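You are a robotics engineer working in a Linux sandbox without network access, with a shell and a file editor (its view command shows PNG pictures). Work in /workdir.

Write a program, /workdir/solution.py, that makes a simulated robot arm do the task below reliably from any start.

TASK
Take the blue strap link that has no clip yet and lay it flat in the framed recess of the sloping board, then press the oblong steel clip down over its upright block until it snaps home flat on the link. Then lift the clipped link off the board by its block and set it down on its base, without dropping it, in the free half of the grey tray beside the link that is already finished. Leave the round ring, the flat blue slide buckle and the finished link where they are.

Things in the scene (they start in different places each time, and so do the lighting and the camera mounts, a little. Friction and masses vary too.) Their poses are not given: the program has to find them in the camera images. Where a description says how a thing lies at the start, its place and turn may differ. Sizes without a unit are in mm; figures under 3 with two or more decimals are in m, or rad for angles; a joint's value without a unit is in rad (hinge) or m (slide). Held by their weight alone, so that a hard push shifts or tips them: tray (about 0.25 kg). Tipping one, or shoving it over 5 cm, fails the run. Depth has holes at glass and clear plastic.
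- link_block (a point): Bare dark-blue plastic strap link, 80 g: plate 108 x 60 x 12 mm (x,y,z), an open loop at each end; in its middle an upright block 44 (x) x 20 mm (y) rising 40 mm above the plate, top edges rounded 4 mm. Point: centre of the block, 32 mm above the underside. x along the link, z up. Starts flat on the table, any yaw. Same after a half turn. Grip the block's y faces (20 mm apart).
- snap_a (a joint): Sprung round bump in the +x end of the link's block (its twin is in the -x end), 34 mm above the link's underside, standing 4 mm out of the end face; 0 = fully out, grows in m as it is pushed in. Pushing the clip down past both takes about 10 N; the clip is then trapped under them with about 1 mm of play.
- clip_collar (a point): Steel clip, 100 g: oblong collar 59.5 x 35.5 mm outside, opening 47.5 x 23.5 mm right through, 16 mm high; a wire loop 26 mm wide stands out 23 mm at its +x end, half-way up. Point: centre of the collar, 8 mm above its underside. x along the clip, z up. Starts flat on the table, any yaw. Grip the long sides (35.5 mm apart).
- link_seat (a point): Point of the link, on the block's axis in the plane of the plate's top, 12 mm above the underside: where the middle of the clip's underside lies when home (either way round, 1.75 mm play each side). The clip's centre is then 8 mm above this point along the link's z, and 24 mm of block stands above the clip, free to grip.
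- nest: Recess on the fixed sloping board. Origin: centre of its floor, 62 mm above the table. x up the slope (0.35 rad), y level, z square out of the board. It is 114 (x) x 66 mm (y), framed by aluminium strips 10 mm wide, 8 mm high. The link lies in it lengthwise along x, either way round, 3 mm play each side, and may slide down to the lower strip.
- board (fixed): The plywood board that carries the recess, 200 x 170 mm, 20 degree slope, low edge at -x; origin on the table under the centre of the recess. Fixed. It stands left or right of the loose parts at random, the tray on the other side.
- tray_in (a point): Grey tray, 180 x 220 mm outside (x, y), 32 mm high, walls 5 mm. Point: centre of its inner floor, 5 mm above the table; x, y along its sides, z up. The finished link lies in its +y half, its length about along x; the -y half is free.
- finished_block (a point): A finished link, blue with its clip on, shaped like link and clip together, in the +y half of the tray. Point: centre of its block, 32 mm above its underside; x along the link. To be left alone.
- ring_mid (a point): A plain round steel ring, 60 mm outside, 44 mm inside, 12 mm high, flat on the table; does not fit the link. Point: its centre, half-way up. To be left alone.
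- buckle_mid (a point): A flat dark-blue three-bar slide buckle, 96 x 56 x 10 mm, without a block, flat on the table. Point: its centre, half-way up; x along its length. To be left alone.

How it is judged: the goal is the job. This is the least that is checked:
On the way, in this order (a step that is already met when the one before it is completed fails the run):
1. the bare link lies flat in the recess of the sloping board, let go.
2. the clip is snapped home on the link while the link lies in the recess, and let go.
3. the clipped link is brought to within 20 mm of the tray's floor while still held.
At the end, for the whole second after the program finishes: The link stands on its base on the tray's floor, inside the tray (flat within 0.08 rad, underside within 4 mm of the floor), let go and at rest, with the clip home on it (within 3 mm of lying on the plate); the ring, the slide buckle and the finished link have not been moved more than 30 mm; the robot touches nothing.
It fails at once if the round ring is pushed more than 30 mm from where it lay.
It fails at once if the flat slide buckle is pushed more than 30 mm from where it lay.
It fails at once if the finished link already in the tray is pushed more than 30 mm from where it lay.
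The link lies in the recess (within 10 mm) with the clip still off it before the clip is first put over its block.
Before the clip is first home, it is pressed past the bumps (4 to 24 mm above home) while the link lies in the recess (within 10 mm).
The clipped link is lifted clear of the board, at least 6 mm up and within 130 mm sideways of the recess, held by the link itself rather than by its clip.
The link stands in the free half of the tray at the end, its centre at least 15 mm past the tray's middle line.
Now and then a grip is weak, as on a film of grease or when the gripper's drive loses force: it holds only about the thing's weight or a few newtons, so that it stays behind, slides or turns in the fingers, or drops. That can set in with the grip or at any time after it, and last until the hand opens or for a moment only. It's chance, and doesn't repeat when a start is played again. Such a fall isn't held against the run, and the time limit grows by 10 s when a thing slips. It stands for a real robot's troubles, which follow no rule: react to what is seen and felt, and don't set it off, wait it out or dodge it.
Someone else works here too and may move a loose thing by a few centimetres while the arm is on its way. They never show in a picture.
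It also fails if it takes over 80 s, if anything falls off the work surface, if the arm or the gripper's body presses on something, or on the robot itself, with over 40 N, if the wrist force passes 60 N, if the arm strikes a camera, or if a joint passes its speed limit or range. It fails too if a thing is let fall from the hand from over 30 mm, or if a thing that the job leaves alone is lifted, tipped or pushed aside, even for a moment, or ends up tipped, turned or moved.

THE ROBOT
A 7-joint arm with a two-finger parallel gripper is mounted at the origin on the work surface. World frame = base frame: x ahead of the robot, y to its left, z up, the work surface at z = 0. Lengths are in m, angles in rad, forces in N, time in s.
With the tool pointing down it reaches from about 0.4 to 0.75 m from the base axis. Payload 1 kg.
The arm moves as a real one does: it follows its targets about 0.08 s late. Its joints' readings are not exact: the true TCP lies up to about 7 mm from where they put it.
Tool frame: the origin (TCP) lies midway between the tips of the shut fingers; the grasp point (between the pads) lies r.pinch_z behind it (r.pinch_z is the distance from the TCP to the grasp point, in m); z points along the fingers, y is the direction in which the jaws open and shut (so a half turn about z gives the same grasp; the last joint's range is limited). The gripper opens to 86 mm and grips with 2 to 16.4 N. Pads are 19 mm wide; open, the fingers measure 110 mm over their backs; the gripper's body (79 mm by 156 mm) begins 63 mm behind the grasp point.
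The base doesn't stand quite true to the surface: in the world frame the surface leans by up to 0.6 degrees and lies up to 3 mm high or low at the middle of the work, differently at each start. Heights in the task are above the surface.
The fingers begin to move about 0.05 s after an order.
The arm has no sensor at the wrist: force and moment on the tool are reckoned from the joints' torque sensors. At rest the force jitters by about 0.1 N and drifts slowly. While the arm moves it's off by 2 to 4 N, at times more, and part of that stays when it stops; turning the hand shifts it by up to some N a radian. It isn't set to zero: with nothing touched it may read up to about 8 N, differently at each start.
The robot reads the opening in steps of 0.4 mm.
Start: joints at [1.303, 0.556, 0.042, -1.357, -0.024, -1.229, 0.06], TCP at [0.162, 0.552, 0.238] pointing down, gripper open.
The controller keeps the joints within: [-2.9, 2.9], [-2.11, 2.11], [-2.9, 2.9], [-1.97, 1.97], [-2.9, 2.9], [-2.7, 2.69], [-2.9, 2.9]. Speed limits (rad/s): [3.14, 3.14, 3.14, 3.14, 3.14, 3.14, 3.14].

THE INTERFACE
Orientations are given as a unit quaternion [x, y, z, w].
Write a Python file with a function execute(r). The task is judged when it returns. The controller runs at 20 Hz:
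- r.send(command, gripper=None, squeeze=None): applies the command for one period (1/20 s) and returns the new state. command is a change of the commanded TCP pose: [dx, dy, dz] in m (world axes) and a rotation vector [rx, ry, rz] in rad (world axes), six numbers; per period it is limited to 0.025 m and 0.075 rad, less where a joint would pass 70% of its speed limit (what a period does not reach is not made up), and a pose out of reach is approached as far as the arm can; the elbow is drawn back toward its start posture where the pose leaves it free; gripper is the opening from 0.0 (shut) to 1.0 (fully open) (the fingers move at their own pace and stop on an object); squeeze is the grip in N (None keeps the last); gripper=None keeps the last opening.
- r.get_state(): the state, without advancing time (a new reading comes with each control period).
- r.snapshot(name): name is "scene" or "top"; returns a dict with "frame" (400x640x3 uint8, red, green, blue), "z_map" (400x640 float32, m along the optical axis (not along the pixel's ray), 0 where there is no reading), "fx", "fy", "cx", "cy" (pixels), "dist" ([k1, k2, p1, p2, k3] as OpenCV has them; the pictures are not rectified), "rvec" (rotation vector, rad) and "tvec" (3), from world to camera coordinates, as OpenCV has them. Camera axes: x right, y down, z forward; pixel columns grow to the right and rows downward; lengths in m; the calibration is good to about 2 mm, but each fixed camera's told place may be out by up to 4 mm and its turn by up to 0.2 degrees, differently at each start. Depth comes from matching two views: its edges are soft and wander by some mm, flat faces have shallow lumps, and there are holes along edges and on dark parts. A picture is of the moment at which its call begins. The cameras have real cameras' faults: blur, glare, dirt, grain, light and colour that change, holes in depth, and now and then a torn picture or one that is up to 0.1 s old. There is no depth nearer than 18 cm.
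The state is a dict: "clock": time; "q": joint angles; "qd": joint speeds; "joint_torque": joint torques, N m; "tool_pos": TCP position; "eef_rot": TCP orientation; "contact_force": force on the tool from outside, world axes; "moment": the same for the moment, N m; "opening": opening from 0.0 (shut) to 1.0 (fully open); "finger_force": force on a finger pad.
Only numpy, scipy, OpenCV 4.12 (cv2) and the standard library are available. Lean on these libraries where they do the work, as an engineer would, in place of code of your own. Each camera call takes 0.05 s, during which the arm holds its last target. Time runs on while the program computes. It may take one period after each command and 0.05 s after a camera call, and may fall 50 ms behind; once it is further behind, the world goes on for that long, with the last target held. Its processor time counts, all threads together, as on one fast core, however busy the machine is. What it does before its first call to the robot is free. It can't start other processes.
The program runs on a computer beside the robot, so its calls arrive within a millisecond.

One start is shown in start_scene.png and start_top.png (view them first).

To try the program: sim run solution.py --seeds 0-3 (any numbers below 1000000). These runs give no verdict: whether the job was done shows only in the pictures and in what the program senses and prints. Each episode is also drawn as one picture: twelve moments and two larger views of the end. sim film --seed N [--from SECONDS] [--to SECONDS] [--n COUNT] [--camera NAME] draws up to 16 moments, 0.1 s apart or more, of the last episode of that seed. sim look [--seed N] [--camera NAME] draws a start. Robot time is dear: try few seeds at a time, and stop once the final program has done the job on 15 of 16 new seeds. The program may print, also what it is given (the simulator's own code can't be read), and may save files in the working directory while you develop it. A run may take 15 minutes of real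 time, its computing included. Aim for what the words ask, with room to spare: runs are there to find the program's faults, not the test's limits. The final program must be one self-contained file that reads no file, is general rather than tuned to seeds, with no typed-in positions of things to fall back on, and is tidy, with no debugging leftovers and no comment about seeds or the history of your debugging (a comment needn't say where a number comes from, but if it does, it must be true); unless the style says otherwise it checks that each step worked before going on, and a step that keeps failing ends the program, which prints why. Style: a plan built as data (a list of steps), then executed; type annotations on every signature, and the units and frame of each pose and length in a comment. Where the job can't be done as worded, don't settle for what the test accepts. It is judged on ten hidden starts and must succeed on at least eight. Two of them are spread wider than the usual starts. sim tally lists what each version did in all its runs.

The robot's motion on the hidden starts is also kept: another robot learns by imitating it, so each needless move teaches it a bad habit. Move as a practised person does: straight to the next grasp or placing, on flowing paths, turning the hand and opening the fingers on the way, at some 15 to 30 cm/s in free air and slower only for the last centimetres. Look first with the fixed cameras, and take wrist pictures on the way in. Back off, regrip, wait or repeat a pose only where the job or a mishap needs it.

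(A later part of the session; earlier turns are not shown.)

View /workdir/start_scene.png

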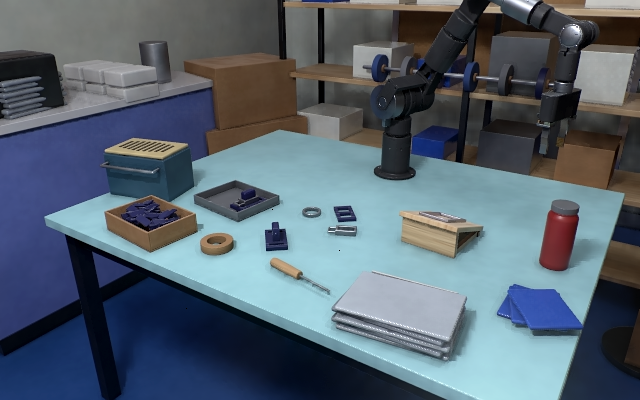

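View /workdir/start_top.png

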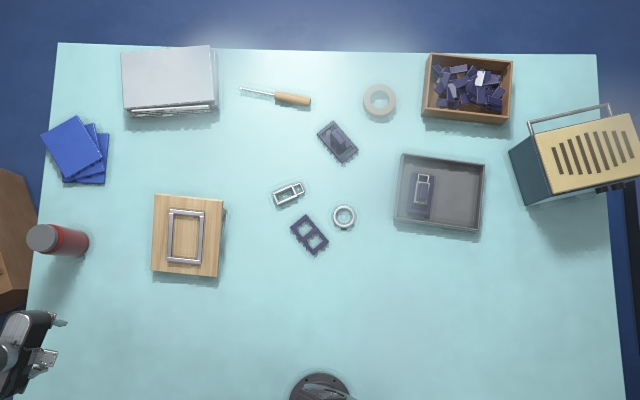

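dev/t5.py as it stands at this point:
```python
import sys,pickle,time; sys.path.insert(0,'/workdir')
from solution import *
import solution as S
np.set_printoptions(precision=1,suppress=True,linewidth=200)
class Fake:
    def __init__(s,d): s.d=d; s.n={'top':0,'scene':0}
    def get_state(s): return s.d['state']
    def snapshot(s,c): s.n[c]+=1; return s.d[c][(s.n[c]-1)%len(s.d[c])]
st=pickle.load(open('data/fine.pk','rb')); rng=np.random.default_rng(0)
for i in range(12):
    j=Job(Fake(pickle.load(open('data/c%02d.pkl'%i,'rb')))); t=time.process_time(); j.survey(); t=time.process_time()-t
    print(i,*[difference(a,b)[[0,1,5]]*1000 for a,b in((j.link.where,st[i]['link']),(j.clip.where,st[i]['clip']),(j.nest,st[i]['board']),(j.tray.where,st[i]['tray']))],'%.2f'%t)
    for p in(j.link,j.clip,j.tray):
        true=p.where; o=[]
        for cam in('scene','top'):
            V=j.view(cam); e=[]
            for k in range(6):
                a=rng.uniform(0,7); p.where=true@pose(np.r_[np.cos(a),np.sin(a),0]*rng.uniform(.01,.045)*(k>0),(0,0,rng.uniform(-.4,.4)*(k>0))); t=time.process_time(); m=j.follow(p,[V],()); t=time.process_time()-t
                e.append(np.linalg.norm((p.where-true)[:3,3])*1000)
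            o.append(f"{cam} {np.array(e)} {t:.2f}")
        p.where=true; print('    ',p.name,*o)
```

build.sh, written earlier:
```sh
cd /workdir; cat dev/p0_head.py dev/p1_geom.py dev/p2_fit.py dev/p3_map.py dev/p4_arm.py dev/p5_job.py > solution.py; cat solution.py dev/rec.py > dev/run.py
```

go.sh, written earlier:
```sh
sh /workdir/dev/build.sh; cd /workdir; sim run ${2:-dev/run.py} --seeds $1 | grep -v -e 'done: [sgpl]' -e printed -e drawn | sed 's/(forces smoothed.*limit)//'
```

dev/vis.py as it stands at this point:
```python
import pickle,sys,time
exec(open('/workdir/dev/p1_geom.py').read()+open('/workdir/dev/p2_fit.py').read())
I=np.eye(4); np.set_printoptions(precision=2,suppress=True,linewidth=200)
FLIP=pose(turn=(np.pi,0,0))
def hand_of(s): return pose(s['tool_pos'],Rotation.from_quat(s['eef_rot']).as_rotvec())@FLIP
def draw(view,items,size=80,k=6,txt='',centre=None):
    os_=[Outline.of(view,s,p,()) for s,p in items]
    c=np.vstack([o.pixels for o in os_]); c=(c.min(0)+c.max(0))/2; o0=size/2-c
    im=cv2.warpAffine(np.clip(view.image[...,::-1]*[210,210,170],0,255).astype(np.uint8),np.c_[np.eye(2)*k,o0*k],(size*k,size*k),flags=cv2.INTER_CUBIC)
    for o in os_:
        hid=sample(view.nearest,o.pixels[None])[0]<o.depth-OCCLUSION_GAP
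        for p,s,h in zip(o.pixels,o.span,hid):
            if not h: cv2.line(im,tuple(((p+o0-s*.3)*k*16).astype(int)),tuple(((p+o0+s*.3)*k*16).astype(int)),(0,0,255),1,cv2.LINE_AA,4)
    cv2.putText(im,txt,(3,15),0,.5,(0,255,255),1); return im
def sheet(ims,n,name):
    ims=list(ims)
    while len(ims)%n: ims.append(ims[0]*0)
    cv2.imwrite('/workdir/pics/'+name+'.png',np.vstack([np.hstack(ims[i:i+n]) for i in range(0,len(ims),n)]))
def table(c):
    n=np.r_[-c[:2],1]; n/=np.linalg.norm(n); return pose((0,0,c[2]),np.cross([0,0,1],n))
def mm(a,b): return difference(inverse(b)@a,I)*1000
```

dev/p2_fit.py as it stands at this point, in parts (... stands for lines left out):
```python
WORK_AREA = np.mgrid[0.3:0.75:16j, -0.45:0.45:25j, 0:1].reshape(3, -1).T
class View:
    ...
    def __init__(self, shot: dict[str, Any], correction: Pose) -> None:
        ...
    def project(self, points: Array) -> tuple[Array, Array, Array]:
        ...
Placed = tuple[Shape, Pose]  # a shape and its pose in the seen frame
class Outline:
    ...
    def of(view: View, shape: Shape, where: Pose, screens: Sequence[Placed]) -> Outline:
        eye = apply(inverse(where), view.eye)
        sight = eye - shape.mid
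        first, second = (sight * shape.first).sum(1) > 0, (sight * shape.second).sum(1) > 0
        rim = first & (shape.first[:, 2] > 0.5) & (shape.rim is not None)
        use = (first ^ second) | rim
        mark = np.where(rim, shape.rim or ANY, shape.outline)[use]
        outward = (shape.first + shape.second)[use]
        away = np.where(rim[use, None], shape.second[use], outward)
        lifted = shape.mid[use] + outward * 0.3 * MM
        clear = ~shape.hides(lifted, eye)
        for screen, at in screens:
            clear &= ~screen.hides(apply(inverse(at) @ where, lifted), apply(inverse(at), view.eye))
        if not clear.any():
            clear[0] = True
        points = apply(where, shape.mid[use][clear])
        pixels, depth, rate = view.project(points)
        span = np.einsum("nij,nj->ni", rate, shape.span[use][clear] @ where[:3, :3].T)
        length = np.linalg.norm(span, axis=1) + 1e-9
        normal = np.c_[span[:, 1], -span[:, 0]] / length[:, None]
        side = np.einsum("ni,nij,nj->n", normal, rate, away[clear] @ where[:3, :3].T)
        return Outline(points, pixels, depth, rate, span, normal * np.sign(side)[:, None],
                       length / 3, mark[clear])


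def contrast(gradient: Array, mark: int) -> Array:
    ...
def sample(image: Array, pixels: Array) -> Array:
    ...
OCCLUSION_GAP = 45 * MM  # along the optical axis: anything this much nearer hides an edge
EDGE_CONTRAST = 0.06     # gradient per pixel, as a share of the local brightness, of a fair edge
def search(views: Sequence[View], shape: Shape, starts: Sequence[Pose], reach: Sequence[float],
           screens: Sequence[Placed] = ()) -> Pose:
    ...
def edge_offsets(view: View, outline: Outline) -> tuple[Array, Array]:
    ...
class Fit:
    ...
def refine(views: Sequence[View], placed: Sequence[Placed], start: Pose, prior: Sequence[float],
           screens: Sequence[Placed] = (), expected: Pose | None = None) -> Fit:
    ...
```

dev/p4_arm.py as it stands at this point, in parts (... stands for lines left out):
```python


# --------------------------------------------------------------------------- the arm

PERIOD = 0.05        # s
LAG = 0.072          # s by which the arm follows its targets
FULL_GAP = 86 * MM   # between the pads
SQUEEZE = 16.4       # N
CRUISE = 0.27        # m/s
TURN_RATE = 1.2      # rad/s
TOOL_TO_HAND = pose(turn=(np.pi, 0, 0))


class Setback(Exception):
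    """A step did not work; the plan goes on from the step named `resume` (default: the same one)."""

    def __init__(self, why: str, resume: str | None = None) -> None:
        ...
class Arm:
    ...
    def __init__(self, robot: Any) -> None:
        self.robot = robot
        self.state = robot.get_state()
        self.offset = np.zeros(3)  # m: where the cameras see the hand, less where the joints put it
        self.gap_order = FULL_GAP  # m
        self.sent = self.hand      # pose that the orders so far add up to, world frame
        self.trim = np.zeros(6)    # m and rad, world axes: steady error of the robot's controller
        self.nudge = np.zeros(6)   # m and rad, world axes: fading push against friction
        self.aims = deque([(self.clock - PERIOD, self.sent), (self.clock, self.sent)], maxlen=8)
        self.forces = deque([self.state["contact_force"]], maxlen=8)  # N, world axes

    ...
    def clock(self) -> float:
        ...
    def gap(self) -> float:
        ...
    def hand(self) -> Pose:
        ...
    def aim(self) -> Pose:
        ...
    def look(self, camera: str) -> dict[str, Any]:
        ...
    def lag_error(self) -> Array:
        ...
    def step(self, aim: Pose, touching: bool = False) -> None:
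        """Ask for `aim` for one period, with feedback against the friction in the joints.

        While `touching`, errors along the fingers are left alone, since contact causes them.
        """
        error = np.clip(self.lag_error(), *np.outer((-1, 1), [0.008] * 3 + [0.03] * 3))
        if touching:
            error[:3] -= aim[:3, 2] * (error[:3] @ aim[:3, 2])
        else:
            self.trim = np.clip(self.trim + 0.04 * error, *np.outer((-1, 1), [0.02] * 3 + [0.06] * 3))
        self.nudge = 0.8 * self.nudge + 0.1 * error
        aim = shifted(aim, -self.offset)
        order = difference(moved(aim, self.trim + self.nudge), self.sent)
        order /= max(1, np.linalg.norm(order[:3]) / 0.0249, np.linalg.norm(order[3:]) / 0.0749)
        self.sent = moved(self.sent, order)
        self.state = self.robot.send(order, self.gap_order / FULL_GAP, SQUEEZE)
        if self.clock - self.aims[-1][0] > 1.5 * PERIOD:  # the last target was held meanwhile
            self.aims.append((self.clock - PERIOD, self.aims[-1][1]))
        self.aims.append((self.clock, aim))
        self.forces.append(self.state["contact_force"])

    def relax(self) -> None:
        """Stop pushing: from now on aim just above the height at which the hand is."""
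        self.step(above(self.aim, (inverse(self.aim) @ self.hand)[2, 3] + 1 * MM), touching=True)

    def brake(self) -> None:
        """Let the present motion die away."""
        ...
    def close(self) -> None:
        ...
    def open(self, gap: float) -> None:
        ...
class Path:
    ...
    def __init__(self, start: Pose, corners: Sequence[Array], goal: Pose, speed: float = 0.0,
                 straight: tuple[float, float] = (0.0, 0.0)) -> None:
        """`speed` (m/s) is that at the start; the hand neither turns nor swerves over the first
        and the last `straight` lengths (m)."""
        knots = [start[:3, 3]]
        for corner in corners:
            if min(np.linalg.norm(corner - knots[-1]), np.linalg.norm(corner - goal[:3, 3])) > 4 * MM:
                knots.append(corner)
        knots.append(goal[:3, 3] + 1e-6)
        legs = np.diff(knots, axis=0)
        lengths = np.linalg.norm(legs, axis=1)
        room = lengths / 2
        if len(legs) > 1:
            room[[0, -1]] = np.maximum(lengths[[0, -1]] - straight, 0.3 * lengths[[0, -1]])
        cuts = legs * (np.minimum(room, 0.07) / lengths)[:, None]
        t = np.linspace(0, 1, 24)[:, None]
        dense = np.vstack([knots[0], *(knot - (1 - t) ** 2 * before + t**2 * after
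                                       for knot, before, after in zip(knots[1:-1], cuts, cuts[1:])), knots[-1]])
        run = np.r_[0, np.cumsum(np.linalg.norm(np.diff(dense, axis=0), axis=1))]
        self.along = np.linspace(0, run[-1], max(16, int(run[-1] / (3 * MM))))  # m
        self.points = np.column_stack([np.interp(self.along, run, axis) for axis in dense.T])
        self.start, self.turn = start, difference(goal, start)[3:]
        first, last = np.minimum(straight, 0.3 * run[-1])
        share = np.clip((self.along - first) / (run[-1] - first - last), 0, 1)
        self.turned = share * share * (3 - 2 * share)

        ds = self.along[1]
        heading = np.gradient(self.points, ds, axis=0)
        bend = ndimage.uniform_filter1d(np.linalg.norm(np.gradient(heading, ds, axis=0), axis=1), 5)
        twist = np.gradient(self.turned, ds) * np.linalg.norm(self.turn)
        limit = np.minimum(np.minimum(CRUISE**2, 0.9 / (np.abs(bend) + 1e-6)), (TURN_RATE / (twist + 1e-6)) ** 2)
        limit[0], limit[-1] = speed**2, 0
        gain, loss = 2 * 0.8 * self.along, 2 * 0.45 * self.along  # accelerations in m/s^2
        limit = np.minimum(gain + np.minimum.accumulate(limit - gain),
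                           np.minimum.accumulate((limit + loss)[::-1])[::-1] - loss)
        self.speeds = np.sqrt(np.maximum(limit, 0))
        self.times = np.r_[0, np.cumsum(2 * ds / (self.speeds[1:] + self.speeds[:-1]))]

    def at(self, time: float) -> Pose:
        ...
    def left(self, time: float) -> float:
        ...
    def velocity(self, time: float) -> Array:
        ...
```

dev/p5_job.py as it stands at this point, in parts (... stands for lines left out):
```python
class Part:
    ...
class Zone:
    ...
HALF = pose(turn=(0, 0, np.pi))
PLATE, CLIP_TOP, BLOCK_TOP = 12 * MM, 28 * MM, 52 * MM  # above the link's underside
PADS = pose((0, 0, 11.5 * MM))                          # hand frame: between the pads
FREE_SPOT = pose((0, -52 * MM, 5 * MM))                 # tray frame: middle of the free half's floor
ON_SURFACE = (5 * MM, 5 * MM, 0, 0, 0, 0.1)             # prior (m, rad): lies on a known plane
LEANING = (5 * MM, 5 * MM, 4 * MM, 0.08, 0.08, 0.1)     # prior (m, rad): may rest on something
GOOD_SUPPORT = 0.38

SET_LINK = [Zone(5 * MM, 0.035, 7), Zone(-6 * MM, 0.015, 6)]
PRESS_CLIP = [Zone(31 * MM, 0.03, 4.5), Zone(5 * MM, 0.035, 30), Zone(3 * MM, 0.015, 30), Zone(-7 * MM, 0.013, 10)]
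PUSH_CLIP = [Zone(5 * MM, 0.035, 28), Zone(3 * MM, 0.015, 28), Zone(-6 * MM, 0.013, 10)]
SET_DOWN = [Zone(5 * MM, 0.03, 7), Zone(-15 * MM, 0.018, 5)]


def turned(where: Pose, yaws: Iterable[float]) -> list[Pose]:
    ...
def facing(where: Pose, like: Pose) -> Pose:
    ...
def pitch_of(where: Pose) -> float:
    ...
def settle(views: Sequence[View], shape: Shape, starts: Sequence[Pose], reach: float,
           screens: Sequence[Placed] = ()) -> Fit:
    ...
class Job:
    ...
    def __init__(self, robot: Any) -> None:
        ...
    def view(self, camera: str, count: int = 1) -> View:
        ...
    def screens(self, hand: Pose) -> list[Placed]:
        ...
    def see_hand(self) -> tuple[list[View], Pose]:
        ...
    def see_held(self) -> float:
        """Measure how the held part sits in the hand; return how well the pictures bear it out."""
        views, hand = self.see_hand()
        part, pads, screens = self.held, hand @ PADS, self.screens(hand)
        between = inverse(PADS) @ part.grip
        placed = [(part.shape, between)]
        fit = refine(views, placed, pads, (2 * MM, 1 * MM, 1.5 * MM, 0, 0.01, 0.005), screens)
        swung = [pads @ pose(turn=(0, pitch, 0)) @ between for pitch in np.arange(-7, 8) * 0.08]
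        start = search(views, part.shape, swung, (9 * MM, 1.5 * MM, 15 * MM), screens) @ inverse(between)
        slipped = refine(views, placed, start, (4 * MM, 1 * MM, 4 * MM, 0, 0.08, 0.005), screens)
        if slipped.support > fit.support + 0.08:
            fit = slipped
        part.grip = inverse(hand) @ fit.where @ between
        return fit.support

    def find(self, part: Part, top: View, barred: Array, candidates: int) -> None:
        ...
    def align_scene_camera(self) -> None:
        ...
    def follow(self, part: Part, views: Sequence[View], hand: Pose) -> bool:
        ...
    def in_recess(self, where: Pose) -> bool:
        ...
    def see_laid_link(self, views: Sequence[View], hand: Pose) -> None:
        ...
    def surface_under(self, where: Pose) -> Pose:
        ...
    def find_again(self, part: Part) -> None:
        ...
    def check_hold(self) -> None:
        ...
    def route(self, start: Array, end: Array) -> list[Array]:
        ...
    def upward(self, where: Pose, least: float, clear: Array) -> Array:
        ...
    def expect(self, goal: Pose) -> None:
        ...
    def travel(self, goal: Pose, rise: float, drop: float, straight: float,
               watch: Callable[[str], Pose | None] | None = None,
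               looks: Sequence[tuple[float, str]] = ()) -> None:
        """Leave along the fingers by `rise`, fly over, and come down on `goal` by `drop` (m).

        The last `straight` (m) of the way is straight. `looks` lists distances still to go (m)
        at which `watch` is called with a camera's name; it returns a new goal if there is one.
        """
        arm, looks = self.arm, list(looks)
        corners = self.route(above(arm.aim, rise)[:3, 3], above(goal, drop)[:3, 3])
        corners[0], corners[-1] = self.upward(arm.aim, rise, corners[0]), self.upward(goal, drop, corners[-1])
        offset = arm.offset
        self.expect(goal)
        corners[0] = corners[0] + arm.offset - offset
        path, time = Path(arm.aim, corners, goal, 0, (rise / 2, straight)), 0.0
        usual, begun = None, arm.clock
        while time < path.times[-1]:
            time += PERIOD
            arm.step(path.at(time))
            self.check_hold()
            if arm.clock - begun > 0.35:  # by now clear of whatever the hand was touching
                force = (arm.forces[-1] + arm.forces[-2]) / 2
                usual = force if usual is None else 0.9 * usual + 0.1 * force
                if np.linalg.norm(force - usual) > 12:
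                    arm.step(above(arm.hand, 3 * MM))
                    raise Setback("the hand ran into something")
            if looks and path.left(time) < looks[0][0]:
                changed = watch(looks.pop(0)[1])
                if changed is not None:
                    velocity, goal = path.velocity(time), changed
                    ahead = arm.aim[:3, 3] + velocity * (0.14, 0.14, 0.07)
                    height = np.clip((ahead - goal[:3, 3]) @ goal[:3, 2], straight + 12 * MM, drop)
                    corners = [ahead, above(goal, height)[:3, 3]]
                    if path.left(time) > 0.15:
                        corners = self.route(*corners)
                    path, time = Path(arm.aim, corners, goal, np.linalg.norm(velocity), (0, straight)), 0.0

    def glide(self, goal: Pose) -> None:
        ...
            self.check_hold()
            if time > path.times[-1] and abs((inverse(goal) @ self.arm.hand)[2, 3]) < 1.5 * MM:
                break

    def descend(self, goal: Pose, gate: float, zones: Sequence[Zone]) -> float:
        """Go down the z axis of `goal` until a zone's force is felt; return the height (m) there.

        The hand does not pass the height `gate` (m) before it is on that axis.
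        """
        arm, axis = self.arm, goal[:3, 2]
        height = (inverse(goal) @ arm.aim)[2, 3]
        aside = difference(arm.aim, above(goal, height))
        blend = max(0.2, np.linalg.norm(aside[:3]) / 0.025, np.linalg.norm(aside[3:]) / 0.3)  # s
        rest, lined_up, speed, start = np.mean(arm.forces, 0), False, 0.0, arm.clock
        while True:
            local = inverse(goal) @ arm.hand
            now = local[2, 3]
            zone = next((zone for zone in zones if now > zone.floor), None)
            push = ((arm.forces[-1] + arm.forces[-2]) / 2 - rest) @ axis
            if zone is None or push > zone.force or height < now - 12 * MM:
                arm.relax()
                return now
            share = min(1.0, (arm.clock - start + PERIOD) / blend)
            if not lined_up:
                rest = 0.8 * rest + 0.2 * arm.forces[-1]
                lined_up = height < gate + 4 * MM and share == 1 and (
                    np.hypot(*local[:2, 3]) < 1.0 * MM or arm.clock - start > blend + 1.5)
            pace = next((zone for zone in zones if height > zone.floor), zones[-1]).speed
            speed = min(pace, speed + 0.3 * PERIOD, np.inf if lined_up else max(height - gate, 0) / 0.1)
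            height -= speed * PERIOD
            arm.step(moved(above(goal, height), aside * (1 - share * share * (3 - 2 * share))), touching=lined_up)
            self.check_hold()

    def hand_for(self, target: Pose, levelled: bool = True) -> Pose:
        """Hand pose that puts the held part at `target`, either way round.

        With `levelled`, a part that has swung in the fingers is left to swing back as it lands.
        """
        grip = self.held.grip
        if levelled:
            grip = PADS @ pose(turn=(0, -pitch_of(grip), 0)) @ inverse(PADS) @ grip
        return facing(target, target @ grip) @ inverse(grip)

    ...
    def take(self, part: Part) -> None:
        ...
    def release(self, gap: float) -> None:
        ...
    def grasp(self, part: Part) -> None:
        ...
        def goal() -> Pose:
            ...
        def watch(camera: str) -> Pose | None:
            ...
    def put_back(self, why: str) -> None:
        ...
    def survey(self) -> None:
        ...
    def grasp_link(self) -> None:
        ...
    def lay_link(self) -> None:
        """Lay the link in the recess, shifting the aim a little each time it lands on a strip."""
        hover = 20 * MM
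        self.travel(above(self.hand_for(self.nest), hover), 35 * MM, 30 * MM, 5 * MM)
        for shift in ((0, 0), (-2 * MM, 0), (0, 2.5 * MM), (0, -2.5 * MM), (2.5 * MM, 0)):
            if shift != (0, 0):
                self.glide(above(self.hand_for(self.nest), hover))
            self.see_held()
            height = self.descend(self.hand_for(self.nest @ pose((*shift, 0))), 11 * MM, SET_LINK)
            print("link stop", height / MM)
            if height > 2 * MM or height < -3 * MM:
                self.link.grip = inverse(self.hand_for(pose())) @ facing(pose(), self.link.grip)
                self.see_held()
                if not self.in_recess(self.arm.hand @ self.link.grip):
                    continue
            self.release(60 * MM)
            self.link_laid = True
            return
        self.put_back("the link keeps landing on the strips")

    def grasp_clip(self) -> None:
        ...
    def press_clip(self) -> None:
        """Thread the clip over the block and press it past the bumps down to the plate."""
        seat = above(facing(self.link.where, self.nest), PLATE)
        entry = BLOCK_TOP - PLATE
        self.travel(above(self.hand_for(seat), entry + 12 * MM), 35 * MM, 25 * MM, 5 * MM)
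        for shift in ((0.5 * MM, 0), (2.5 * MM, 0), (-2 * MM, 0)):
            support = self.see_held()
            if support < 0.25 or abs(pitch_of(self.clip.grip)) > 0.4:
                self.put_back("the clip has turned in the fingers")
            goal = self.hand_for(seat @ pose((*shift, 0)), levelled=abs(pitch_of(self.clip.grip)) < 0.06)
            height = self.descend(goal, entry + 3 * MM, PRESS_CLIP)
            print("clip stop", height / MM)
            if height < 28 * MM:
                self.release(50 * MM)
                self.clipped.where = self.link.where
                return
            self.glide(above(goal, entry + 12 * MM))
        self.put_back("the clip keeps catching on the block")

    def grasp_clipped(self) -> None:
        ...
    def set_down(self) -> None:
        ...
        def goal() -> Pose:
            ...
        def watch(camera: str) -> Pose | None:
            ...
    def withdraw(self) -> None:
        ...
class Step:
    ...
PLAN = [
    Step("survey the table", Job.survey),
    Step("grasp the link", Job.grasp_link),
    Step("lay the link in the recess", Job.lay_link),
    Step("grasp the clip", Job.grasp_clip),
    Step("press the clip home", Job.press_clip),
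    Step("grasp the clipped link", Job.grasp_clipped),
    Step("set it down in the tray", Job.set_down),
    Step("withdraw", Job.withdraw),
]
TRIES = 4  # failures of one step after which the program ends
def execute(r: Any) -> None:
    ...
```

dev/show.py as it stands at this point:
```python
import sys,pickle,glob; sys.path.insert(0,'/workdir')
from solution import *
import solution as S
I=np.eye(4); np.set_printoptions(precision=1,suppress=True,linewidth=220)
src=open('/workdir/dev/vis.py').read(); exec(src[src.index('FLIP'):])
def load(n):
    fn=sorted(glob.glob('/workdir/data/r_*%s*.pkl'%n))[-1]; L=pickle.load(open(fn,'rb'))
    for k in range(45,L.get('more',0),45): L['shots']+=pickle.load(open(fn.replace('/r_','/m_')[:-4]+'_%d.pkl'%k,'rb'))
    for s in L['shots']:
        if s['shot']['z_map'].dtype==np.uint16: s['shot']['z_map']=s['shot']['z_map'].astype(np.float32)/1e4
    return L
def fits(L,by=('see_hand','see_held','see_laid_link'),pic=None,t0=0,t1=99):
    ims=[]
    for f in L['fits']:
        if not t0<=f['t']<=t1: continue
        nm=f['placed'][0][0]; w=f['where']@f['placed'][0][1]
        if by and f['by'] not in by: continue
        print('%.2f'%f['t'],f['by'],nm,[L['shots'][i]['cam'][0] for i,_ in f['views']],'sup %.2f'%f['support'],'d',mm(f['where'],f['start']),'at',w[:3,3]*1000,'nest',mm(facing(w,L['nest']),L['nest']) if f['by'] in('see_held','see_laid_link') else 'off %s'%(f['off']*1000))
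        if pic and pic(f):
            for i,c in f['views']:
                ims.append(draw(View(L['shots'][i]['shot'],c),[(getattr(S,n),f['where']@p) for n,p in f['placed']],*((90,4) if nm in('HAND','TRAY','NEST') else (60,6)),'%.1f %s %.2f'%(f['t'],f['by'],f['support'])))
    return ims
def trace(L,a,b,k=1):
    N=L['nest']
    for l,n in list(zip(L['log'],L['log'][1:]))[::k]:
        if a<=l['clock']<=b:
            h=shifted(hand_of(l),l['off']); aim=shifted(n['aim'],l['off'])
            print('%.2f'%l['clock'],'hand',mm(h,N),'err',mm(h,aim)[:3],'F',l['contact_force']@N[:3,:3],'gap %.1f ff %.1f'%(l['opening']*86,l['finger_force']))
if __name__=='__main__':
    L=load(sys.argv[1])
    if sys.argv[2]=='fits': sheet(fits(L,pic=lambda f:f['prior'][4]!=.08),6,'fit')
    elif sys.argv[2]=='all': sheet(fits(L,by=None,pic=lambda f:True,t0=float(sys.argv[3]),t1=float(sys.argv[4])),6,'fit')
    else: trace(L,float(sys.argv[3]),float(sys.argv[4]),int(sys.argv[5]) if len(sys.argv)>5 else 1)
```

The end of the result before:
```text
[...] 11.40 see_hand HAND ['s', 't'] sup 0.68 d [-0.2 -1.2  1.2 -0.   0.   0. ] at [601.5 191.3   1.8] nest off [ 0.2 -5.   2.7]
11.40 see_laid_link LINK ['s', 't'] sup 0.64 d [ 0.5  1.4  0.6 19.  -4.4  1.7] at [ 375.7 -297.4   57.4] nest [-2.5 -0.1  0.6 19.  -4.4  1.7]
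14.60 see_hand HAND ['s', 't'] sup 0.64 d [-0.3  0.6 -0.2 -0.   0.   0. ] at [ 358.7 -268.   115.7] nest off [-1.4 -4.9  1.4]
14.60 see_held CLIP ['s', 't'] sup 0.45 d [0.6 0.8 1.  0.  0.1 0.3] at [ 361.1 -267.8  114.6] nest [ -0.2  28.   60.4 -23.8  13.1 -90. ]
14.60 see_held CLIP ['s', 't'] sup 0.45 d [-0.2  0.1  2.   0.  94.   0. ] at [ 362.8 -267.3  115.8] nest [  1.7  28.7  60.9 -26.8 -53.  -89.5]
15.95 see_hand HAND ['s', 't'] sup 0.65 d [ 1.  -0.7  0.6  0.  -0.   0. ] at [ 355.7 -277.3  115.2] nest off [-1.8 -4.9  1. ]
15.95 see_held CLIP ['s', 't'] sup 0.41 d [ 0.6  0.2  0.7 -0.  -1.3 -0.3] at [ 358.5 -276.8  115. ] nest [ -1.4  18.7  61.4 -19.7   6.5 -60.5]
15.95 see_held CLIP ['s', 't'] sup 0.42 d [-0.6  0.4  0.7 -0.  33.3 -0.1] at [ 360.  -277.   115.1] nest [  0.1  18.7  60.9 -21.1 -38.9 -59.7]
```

```bash
cd /workdir; cat > dev/t8.py <<'E'
from show import *
ims=[]
for n in sys.argv[1:]:
    L=load(n); fs=[f for f in L['fits'] if f['by']=='see_held' and f['placed'][0][0]=='CLIP'][:2]
    for f in fs:
        w=f['where']@f['placed'][0][1]; print(n,'%.2f'%f['support'],mm(facing(inverse(f['hand'])@w,I),I),mm(f['where'],f['start']))
        for i,c in f['views']:
            V=View(L['shots'][i]['shot'],c)
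            if f is fs[0]: ims.append(draw(V,[(CLIP,w)],40,8,n)); 
            if f is fs[0] and V.eye[2]>1: ims.append(draw(V,[(Shape(CLIP.prisms,DARK,piece=1),w)],40,8,n))
            if f is fs[1]: ims.append(draw(V,[(CLIP,w)],40,8,'slip'))
sheet(ims,5,'fit')
E
python3 dev/t8.py 16502 16938 16937 16967 17391
```

View /workdir/pics/fit.png

```text
16502 0.53 [-3.   1.2 -2.4 -0.   1.8  0.1] [ 0.   1.2  0.9 -0.   1.8  0.1]
16502 0.47 [ -1.6   1.7  -3.2   0.  -68.3   0. ] [-1.   0.2 -0.1  0.  91.7  0. ]
16938 0.42 [ 0.7 -0.4  0.2  0.   1.9  0.3] [ 0.9 -0.4  0.6  0.   1.9  0.3]
16938 0.44 [ 0.8 -0.3  0.9 -0.   8.3  0.4] [-0.8 -0.3  1.9 -0.  88.3  0.4]
16937 0.38 [ 0.6 -0.5 -2.9  0.   3.5 -0.4] [ 1.1 -0.5  0.6  0.   3.5 -0.4]
16937 0.38 [ 0.4  0.4 -1.7 -0.  43.6 -0.6] [ -0.2  -1.1  -1.1   0.  -36.4  -0.6]
16967 0.30 [ 0.3  0.2 -4.  -0.  -3.4  0.1] [ 0.4  0.2  1.2 -0.  -3.4  0.1]
16967 0.38 [  7.5   0.7  -4.6  -0.  -98.7   0.2] [ 4.1  0.7  0.4 -0.  61.3  0.2]
17391 0.45 [ 1.8  0.8 -1.8  0.   0.1  0.3] [0.6 0.8 1.  0.  0.1 0.3]
17391 0.45 [  3.6   1.6  -1.2   0.  -66.    0. ] [-0.2  0.1  2.   0.  94.   0. ]
```

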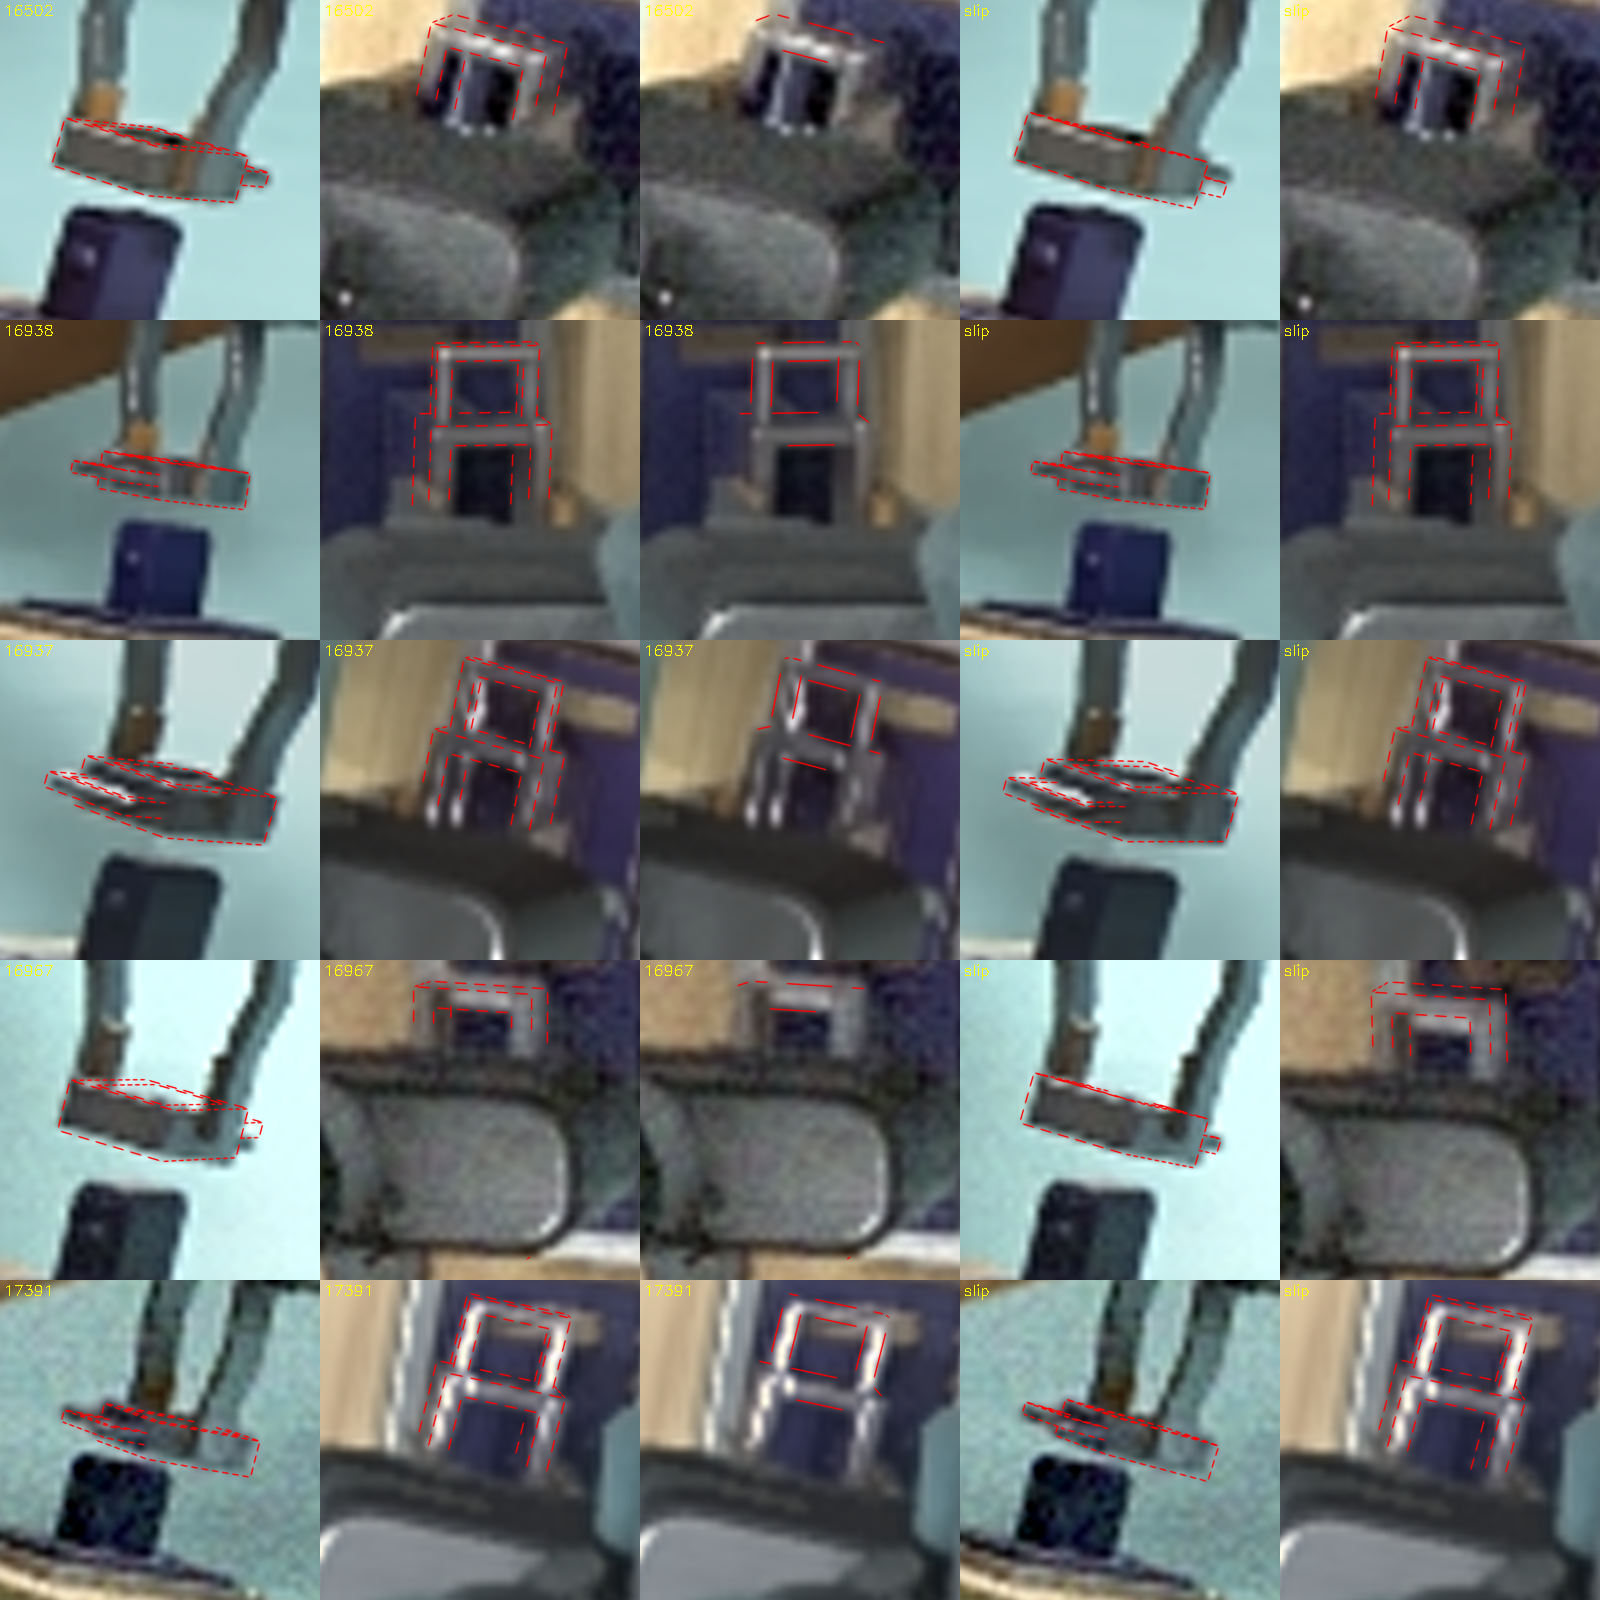

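```bash
cd /workdir; python3 - <<'E'
def rep(s,a,b):
    assert a in s,a
    return s.replace(a,b)
s=open('dev/p2_fit.py').read()
s=rep(s,'''        rim = first & (shape.first[:, 2] > 0.5) & (shape.rim is not None)
''','''        steep = shape.rim != STEEL or eye[2] > 0.27 * np.linalg.norm(eye)  # else the rim is too thin
        rim = first & (shape.first[:, 2] > 0.5) & (shape.rim is not None and steep)
''')
s=rep(s,'''        for screen, at in screens:
''','''        beside = lifted + outward * 1.2 * MM
        clear &= (mark != DARK) | ~shape.hides(beside, 2 * beside - eye)  # dark before dark
        for screen, at in screens:
''')
open('dev/p2_fit.py','w').write(s)

s=open('dev/p4_arm.py').read()
s=rep(s,"LAG = 0.072 ","LAG = 0.078 ")
s=rep(s,'TOOL_TO_HAND =','''JOINT_RATE = 1.6     # rad/s: the pace drops above this, well before the controller cuts orders short
START_TCP = (0.162, 0.552, 0.238)  # m, world frame: the controller's first target, pointing down
TOOL_TO_HAND =''')
s=rep(s,'''        self.sent = self.hand      # pose that the orders so far add up to, world frame
        self.trim = np.zeros(6)    # m and rad, world axes: steady error of the robot's controller
        self.nudge = np.zeros(6)   # m and rad, world axes: fading push against friction
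''','''        self.sent = pose(START_TCP, (0, 0, yaw_of(self.hand)))  # world frame: sum of the orders so far
        self.trim = np.zeros(6)    # m and rad, world axes: makes up for orders that were cut short
''')
i=s.index('        """Ask for `aim`'); j=s.index("        order /= max")
s=s[:i]+'''        """Ask for `aim` for one period.

        Small errors are friction, which the robot overcomes by itself, so they are trimmed out
        slowly and large ones quickly. While `touching`, errors along the fingers are left alone.
        """
        error = self.lag_error()
        if touching:
            error[:3] -= aim[:3, 2] * (error[:3] @ aim[:3, 2])
        friction = np.repeat((4 * MM, 0.015), 3)  # m and rad
        small = np.clip(error, -friction, friction)
        self.trim += 0.025 * small + 0.15 * (error - small)
        self.trim = np.clip(self.trim, -15 * friction, 15 * friction)
        aim = shifted(aim, -self.offset)
        order = difference(moved(aim, self.trim), self.sent)
'''+s[j:]
s=rep(s,'''    def relax(''','''    def pace(self, before: float) -> float:
        """Share of the planned speed that keeps the joints' speeds in bounds, given the last one."""
        fastest = np.abs(self.state["qd"]).max() + 1e-6
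        return float(np.clip(before * (JOINT_RATE / fastest) ** 0.6, 0.3, min(1.0, before + 0.05)))

    def relax(''')
s=rep(s,'''        limit[0], limit[-1]''','''        limit = np.minimum(limit, (0.02 + 6 * (run[-1] - self.along)) ** 2)  # ease in without overshoot
        limit[0], limit[-1]''')
open('dev/p4_arm.py','w').write(s)

s=open('dev/p5_job.py').read()
s=rep(s,'''        usual, begun = None, arm.clock
        while time < path.times[-1]:
            time += PERIOD
''','''        usual, begun, pace = None, arm.clock, 1.0
        while time < path.times[-1]:
            pace = arm.pace(pace)
            time += pace * PERIOD
''')
s=rep(s,"path.velocity(time), changed","pace * path.velocity(time), changed")
s=rep(s,"slipped.support > fit.support + 0.08","slipped.support > fit.support + 0.12")
i=s.index("        rest, lined_up, speed"); j=s.index("    def hand_for")
s=s[:i]+'''        rest, speed, start = np.mean(arm.forces, 0), 0.0, arm.clock
        while True:
            local = inverse(goal) @ arm.hand
            now = local[2, 3]
            zone = next((zone for zone in zones if now > zone.floor), None)
            push = ((arm.forces[-1] + arm.forces[-2]) / 2 - rest) @ axis
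            if zone is None or push > zone.force or height < now - 12 * MM:
                arm.relax()
                return now
            share = min(1.0, (arm.clock - start + PERIOD) / blend)
            wanted = next((zone for zone in zones if height > zone.floor), zones[-1]).speed
            if now > gate:
                rest = 0.8 * rest + 0.2 * arm.forces[-1]
            if gate - 2 * MM < height < gate + 4 * MM and arm.clock - start < blend + 2:
                wanted *= np.interp(np.hypot(*local[:2, 3]), (1.2 * MM, 2 * MM), (1, 0.08))
            speed = min(wanted, speed + 0.3 * PERIOD)
            height -= speed * PERIOD
            arm.step(moved(above(goal, height), aside * (1 - share * share * (3 - 2 * share))), touching=True)
            self.check_hold()

'''+s[j:]
s=rep(s,"The hand does not pass the height `gate` (m) before it is on that axis.","Round the height `gate` (m) the hand slows to a crawl while it is off that axis.")
s=rep(s,"hover = 20 * MM\n        self.travel(above(self.hand_for(self.nest), hover), 35 * MM, 30 * MM, 5 * MM)","hover = 22 * MM\n        self.travel(above(self.hand_for(self.nest), hover), 35 * MM, 38 * MM, 12 * MM)")
s=rep(s,"entry + 12 * MM), 35 * MM, 25 * MM, 5 * MM)","entry + 13 * MM), 35 * MM, 35 * MM, 12 * MM)")
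s=rep(s,"SET_LINK = [Zone(5 * MM, 0.035, 7)","SET_LINK = [Zone(5 * MM, 0.03, 7)")
open('dev/p5_job.py','w').write(s)
E
cat >> dev/show.py <<'E'
E
cat > dev/stat.py <<'E'
from show import *
for n in sys.argv[1:]:
    L=load(n); N=L['nest']; lg=L['log']; print('==',n,'nest',N[:2,3]*1e3,'%.2f'%yaw_of(N),'max qd %.2f'%max(np.abs(l['qd']).max() for l in lg))
    fs=[f for f in L['fits'] if f['by']=='see_held']
    for f,g in zip(fs[::2],fs[1::2]):
        t=f['t']; rows=[(mm(hand_of(l),m['aim'])) for l,m in zip(lg,lg[1:]) if t-.15<l['clock']<t+1.1]
        print(' %.1f'%t,f['placed'][0][0],'%.2f/%.2f'%(f['support'],g['support']),'d',mm(f['where'],f['start'])[:3],'at',mm(facing(f['where']@f['placed'][0][1],N),N)[:3],'ex',np.array(rows)[::2,0],'ey',np.array(rows)[::2,1])
    fs=[f for f in L['fits'] if f['by']=='see_laid_link']
    for f in fs:
        g=L['fits'][[id(x) for x in L['fits']].index(id(f))-1]; print('  laid',mm(g['where'],N)[[0,1,5]],'%.2f/%.2f'%(g['support'],f['support']))
    print('  hand',*['%.2f %s'%(f['support'],(f['where']-hand_of(L['shots'][f['views'][0][0]]['state']))[:3,3]*1e3) for f in L['fits'] if f['by']=='see_hand'])
E
sh dev/build.sh; OMP_NUM_THREADS=1 python3 dev/t5.py | grep -v tray | cut -c1-110 | head -40; sh dev/go.sh 5-8 | tee out.txt; python3 dev/stat.py $(grep -o 'log .*' out.txt | cut -c5-)
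```

```text
0 [-0.  0.  1.] [-0.1 -0.   1.9] [-0.2 -0.4 -1.2] [-2.2  2.9 -0.9] 0.76
seed 5: ran (26.2 s, 0.25 s of it while the program computed)
  peaks : {'wrist_N': 20.05, 'joint_speed': 0.7}
    link stop 0.9805826917819865
    clip stop 1.8084265571909757
    tray stop -2.1588533022238106
     24.9 s  done: withdraw
    log 37_-29_17605
seed 6: ran (48.18 s, 0.28 s of it while the program computed)
  peaks : {'wrist_N': 14.96, 'joint_speed': 0.47}
    link stop 6.006612289246843
    link stop 2.6852075906978468
    link stop 8.427493253564622
    link stop 10.214372591265564
    link stop 5.042510773989983
     18.3 s  could not lay the link in the recess: the link keeps landing on the strips
    link stop 4.6101089453244315
    link stop 3.869807302399136
    link stop 5.063816937240964
    link stop 8.144797315652236
    link stop 3.7373413370768023
    clip stop 1.1805419469365224
    tray stop -2.5693296230571496
     46.9 s  done: withdraw
    log 60_36_17710
seed 7: ran (25.03 s, 0.18 s of it while the program computed)
  peaks : {'wrist_N': 14.21, 'joint_speed': 0.44}
    link stop 2.0299529681322563
    clip stop 0.09153511636172951
    tray stop 1.1301667926395045
     23.7 s  done: withdraw
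    log 46_-36_17612
seed 8: ran (23.87 s, 0.22 s of it while the program computed)
  peaks : {'wrist_N': 18.28, 'joint_speed': 0.31}; upsets: ['link was moved 16 mm at 2.9 s']
    link stop 0.7116386058924479
    clip stop 0.9488610027599126
    tray stop -0.08742537459763972
     22.6 s  done: withdraw
    log 48_26_17604
4 run
== 37_-29_17605 nest [ 378.2 -297.6] -0.14 max qd 2.18
 7.4 LINK 0.65/0.68 d [-2.5 -1.1  2.4] at [-5.1 -0.4 21.1] ex [ 0.1 -3.7 -7.  -4.6 -3.  -2.1 -1.4 -0.8 -0.3 -0.3 -0.5] ey [0.7 0.3 0.8 1.9 2.2 1.6 1.7 1.8 1.8 1.5 1.1]
 16.2 CLIP 0.53/0.53 d [-0.4  0.6 -0.2] at [-3.1  2.7 63.3] ex [-0.2 -0.2 -0.1 -0.   0.2  0.5  1.   1.2  1.5  0.7  0.6] ey [2.3 2.3 1.8 1.3 1.  0.6 0.6 0.6 0.3 0.1 0.2]
  laid [-2.6 -0.7  2.2] 0.71/0.72
  hand 0.73 [ 0.2 -5.2  2.8] 0.67 [-1.4 -5.   0.1] 0.65 [ 4.4 -2.2  1.4] 0.69 [-1.  -4.6  0.6]
== 60_36_17710 nest [600.5 364. ] -0.07 max qd 1.48
 6.0 LINK 0.56/0.56 d [-0.1  0.4  1.2] at [-0.5  0.2 22.5] ex [1.8 1.9 0.9 1.6 4.  2.6 2.9 2.7 2.4 2.2 2.1 2. ] ey [-0.4  0.8  1.6  0.1  0.5  0.5  0.9  0.5  0.4  0.4  0.3  0.2]
 8.0 LINK 0.52/0.54 d [ 2.  -0.2  1.9] at [4.2 1.8 8.4] ex [ 2.4  1.6 -0.5  3.6  0.5 -3.3 -4.4  0.1 -0.5  0.9] ey [ 1.9 -1.6 -2.4 -2.7 -0.9 -2.4  0.4  2.   0.3  1.1]
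 8.5 LINK 0.34/0.49 d [ 0.1 -0.7 -0.1] at [ 2.6 -3.8 16.8] ex [ 3.8 -1.2 -5.4 -1.6 -0.1  0.3  1.4  2.3  1.8  2.8  3.9] ey [-2.3 -1.6 -2.   2.1  1.   0.9  0.9  0.7  0.6  1.6  1.8]
 9.8 LINK 0.41/0.53 d [1.9 0.6 4.4] at [6.1 3.8 7.7] ex [ 3.7  3.  -2.3  0.   0.3  0.1 -0.7 -2.6 -2.6 -1.1] ey [ 1.5  2.1 -1.9 -3.5 -1.2 -2.8 -1.4  0.7  1.8  1. ]
 10.2 LINK 0.50/0.51 d [ 1.7  0.1 -1.1] at [ 2.3 -3.2 21. ] ex [ 2.  -0.1 -0.2 -1.5 -2.9 -1.9 -0.4  0.3 -0.1  0.9] ey [-2.6 -2.1 -2.7 -0.1  1.4  1.4  0.7  0.8  0.1  0.4]
 11.3 LINK 0.60/0.60 d [ 0.2  0.2 -0.8] at [1.7 3.9 9.1] ex [ 0.9  1.   0.4  3.4  2.7  0.9  0.1  0.  -0.5 -0.9] ey [ 0.4  1.7  0.4 -0.1 -1.1 -0.6 -0.2  0.   0.7  1.2]
 12.3 LINK 0.49/0.53 d [-0.2  0.7 -2.8] at [-0.8  1.8 25.1] ex [-0.9 -1.2 -0.6  1.4  2.5  0.3  1.2 -0.4  0.1  0.7] ey [ 1.2  2.9  2.1 -0.5  0.4  0.1  0.7 -0.6 -0.1 -0.6]
 13.2 LINK 0.62/0.62 d [ 0.  -0.7 -0.6] at [-0.  -2.7  8.4] ex [ 0.1  0.2 -2.5  0.6 -1.6 -3.5  0.1 -0.5 -0.6  0.6] ey [ 0.5 -1.4 -5.4 -3.2 -1.6 -1.4  3.7  2.   0.6  1.4]
 13.7 LINK 0.49/0.45 d [-0.6 -0.2  0.1] at [-1.4 -3.2 21.9] ex [-0.4 -2.7 -2.2  0.5 -1.   0.3 -0.2 -0.4  0.4  0.8  0.2] ey [-2.7 -2.   1.3  3.6  0.8  1.1  0.6 -0.4  0.1  1.1  1.3]
 14.8 LINK 0.47/0.56 d [ 1.2 -0.4  3.8] at [4.9 1.9 7.8] ex [ 0.2  0.5 -0.7  1.9  7.4  6.1  4.7  2.6  0.4 -0.9 -3.1 -7. ] ey [ 1.3  1.2 -1.4 -2.4  8.3 16.6 15.3 13.3 13.1 12.3 12.1 12.3]
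 22.3 LINK 0.34/0.57 d [-0.4  0.8  2.1] at [ 0.5  5.4 22.8] ex [0.6 2.4 2.6 1.5 1.6 1.3 1.8 2.8 3.  2.7 2.9] ey [ 4.1  3.2  3.3  2.5  2.7  2.1  1.6  1.2  0.7 -0.1 -0.5]
 24.6 LINK 0.40/0.47 d [ 1.8 -0.2  3.2] at [2.4 2.4 7.5] ex [ 0.8  1.2 -0.6  2.1  1.8  1.9  2.2  2.3  1.   0.7] ey [ 2.8  2.6 -0.1  2.1  2.3  0.4  0.2  1.2  0.2  0.4]
 25.1 LINK 0.49/0.56 d [1.2 0.3 0.2] at [ 2.3  2.3 23.5] ex [ 1.8  1.9  2.2  2.3  1.   0.7 -0.6 -2.2 -2.2 -1.  -0.1] ey [ 2.3  0.4  0.2  1.2  0.2  0.4  0.1 -0.3  0.2  0.4  0.4]
 26.3 LINK 0.51/0.49 d [-1.2 -1.3  3. ] at [-2.5 -0.8  7.1] ex [-0.1 -0.8 -3.2 -0.6  1.8 -0.8  1.   4.1  2.4  1.9] ey [ 0.6  0.2 -2.8 -2.9 -1.2 -2.1 -1.5  1.2  0.9  1.5]
 26.8 LINK 0.32/0.49 d [ 0.2 -0.3  0.4] at [ 1.9 -1.7 26.1] ex [ 1.8 -0.8  1.   4.1  2.4  1.9  0.7 -0.  -1.2 -1.5 -0.3] ey [-1.2 -2.1 -1.5  1.2  0.9  1.5  1.3  1.1  0.9 -0.4  0.6]
 28.0 LINK 0.36/0.44 d [ 0.1 -0.2  3.9] at [1.8 4.3 7.3] ex [ 0.6  0.4 -0.4  1.9  0.5  0.2  0.2  0.   0.1  0.2] ey [ 1.3  1.9  0.1  2.3  2.2  0.4  0.   0.3  0.2 -0. ]
 29.1 LINK 0.52/0.54 d [2.2 1.  2.5] at [ 1.8  0.6 25.4] ex [ 0.2  0.8  0.8  0.7 -1.2 -1.7 -0.8 -1.1 -2.  -0.9] ey [-0.1  1.3  1.8  1.2  1.8  0.9  0.2 -0.1 -1.4 -1. ]
 30.1 LINK 0.64/0.65 d [ 0.3  0.3 -2.8] at [ 0.3 -3.1  8.8] ex [-0.3  0.1 -1.5  1.  -0.3 -1.   3.8  0.9  2.2  0.5] ey [-0.8 -1.6 -5.6 -3.8 -1.4 -0.6  2.7  0.5  0.6  0.1]
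 30.6 LINK 0.43/0.44 d [ 0.2 -0.2  1.5] at [ 0.4 -3.1 20.1] ex [ 0.8 -2.   2.3  2.6  1.   2.1 -0.4  0.8 -0.9  0.2  0.6] ey [-2.4 -1.9  1.7  1.8  0.1  0.8 -0.2  1.2 -0.3  0.4  1.2]
 31.9 LINK 0.38/0.49 d [ 0.4 -0.3 -2. ] at [4.1 2.2 0.2] ex [ 0.  -0.  -0.  -0.4  2.2  1.2  1.  -1.6 -4.  -3.3 -1. ] ey [ 1.2  0.3 -1.4 -0.8 -2.3  2.9 11.8 16.  21.8 21.1 17.7]
 37.7 CLIP 0.47/0.46 d [1.2 0.1 1.4] at [-0.4  1.2 68.7] ex [-0.   1.8  2.6  2.2  2.1  1.7  2.3  1.9  1.9  1.   1.   0.4] ey [-1.4 -0.9 -0.2 -0.1 -0.3 -0.8 -0.3 -0.2 -0.3 -0.7 -0.6 -1.1]
  laid [-2.3  2.2  1. ] 0.50/0.51
  hand 0.76 [ 4.5 -0.6  4.4] 0.60 [ 2.6 -1.   2.9] 0.73 [ 2.  -1.1  3.9] 0.66 [ 2.3 -1.9 -1.8] 0.62 [ 4.8 -0.8 -0.7] 0.56 [ 2.6 -1.3  0.3] 0.58 [ 2.9 -1.   0.9] 0.73 [ 2.  -1.1  4.6] 0.72 [ 2.  -1.   3.9] 0.69 [ 1.6 -1.2  4. ] 0.54 [ 2.9 -0.8  3. ] 0.68 [ 4.3 -1.2  4.1] 0.64 [ 4.1 -1.  -0.7] 0.61 [ 3.5 -1.2 -0.8] 0.68 [ 2.5 -1.4 -0.8] 0.65 [ 3.5 -1.  -0.4] 0.61 [ 2.2 -1.1  2.9] 0.51 [ 3.9 -0.7  1.3] 0.67 [ 3.5 -0.9 -0.3] 0.63 [ 2.5 -1.   3. ] 0.55 [ 2.3 -1.3  0.8] 0.61 [ 4.6 -0.8 -0.8] 0.77 [ 2.  -4.5  4. ] 0.70 [ 2.9 -0.9  3.7]
== 46_-36_17612 nest [ 469.  -367.4] -0.17 max qd 1.37
 7.1 LINK 0.60/0.70 d [-2.5 -1.1 -1. ] at [-4.2  0.2 20.6] ex [ 1.3 -0.3 -0.9  1.   0.7  1.   1.   0.7  0.7  3.1] ey [ 2.1  1.  -1.1 -0.1  0.4  0.6  1.7  1.7  1.5  0.9]
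 8.0 LINK 0.55/0.52 d [ 1.  -0.  -0.9] at [1.  0.  0.2] ex [0.7 0.7 3.9 4.1 0.5 2.5 3.7 3.1 2.7 3.1 4.  4.8] ey [  1.7   1.5   2.7   1.2   2.5   3.9  -6.1 -12.3 -15.  -18.  -15.9 -15.8]
 14.2 CLIP 0.51/0.54 d [1.7 0.1 1.9] at [-2.3  1.1 65.1] ex [2.6 3.  3.1 3.5 3.1 3.7 3.3 4.3 3.9 3.5 2.4] ey [3.2 2.  1.7 2.3 2.4 1.5 1.7 1.2 1.3 1.  1.5]
  laid [-4.9 -0.7  1. ] 0.59/0.61
  hand 0.68 [ 5.6 -3.7  4.5] 0.64 [ 2.9 -4.   4.1] 0.70 [ 2.2 -5.5  3.4] 0.69 [ 6.6 -2.5  4.8] 0.71 [ 0.8 -5.8  3.2]
== 48_26_17604 nest [485.3 266.9] 0.17 max qd 0.96
 7.4 LINK 0.53/0.59 d [-2.1 -0.   3.2] at [-2.5 -0.1 23.5] ex [-0.  -0.4 -1.1  0.1  0.3  0.1  1.1  0.4  0.3  0.3  0.3  0.3] ey [-2.8 -1.4  0.4 -1.3 -1.6 -0.8 -0.6 -0.6 -0.4 -0.6 -0.2 -0.2]
 13.7 CLIP 0.39/0.54 d [ 1.8 -1.1 -1.7] at [-0.4 -2.  62.6] ex [-0.1  5.2  6.2  2.2  2.4  1.2  1.1 -0.1 -0.3  0.2  0.7] ey [-2.6 -2.3 -0.6 -1.4 -1.5 -1.3 -1.1  0.4  0.6  1.5  1. ]
  laid [ -2.7   1.1 -20.1] 0.53/0.56
  hand 0.74 [ 2.  -6.3  7.9] 0.73 [ 2.4 -3.9  5.6] 0.62 [ 2.7 -5.8  4.9] 0.72 [ 2.9 -3.5  5.7]
Traceback (most recent call last):
ValueError: not enough values to unpack (expected 2, got 1)

During handling of the above exception, another exception occurred:

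Traceback (most recent call last):
  File "/workdir/dev/t5.py", line 18, in <module>
    a=rng.uniform(0,7); p.where=true@pose(np.r_[np.cos(a),np.sin(a),0]*rng.uniform(.01,.045)*(k>0),(0,0,rng.uniform(-.4,.4)*(k>0))); t=time.process_time(); m=j.follow(p,[V],()); t=time.process_time()-t
                                                                                                                                                              ~~~~~~~~^^^^^^^^^^
  File "/workdir/solution.py", line 809, in follow
    stay = refine(views, [(part.shape, pose())], part.where, (1.5 * MM, 1.5 * MM, 0, 0, 0, 0.02), screens)
  File "/workdir/solution.py", line 359, in refine
    outline = Outline.of(view, shape, where @ at, screens)
  File "/workdir/solution.py", line 256, in of
    clear &= ~screen.hides(apply(inverse(at) @ where, lifted), apply(inverse(at), view.eye))
                                 ~~~~~~~^^^^
  File "/workdir/solution.py", line 29, in inverse
    return np.linalg.inv(a)
           ~~~~~~~~~~~~~^^^
numpy.linalg.LinAlgError: 1-dimensional array given. Array must be at least two-dimensional
```

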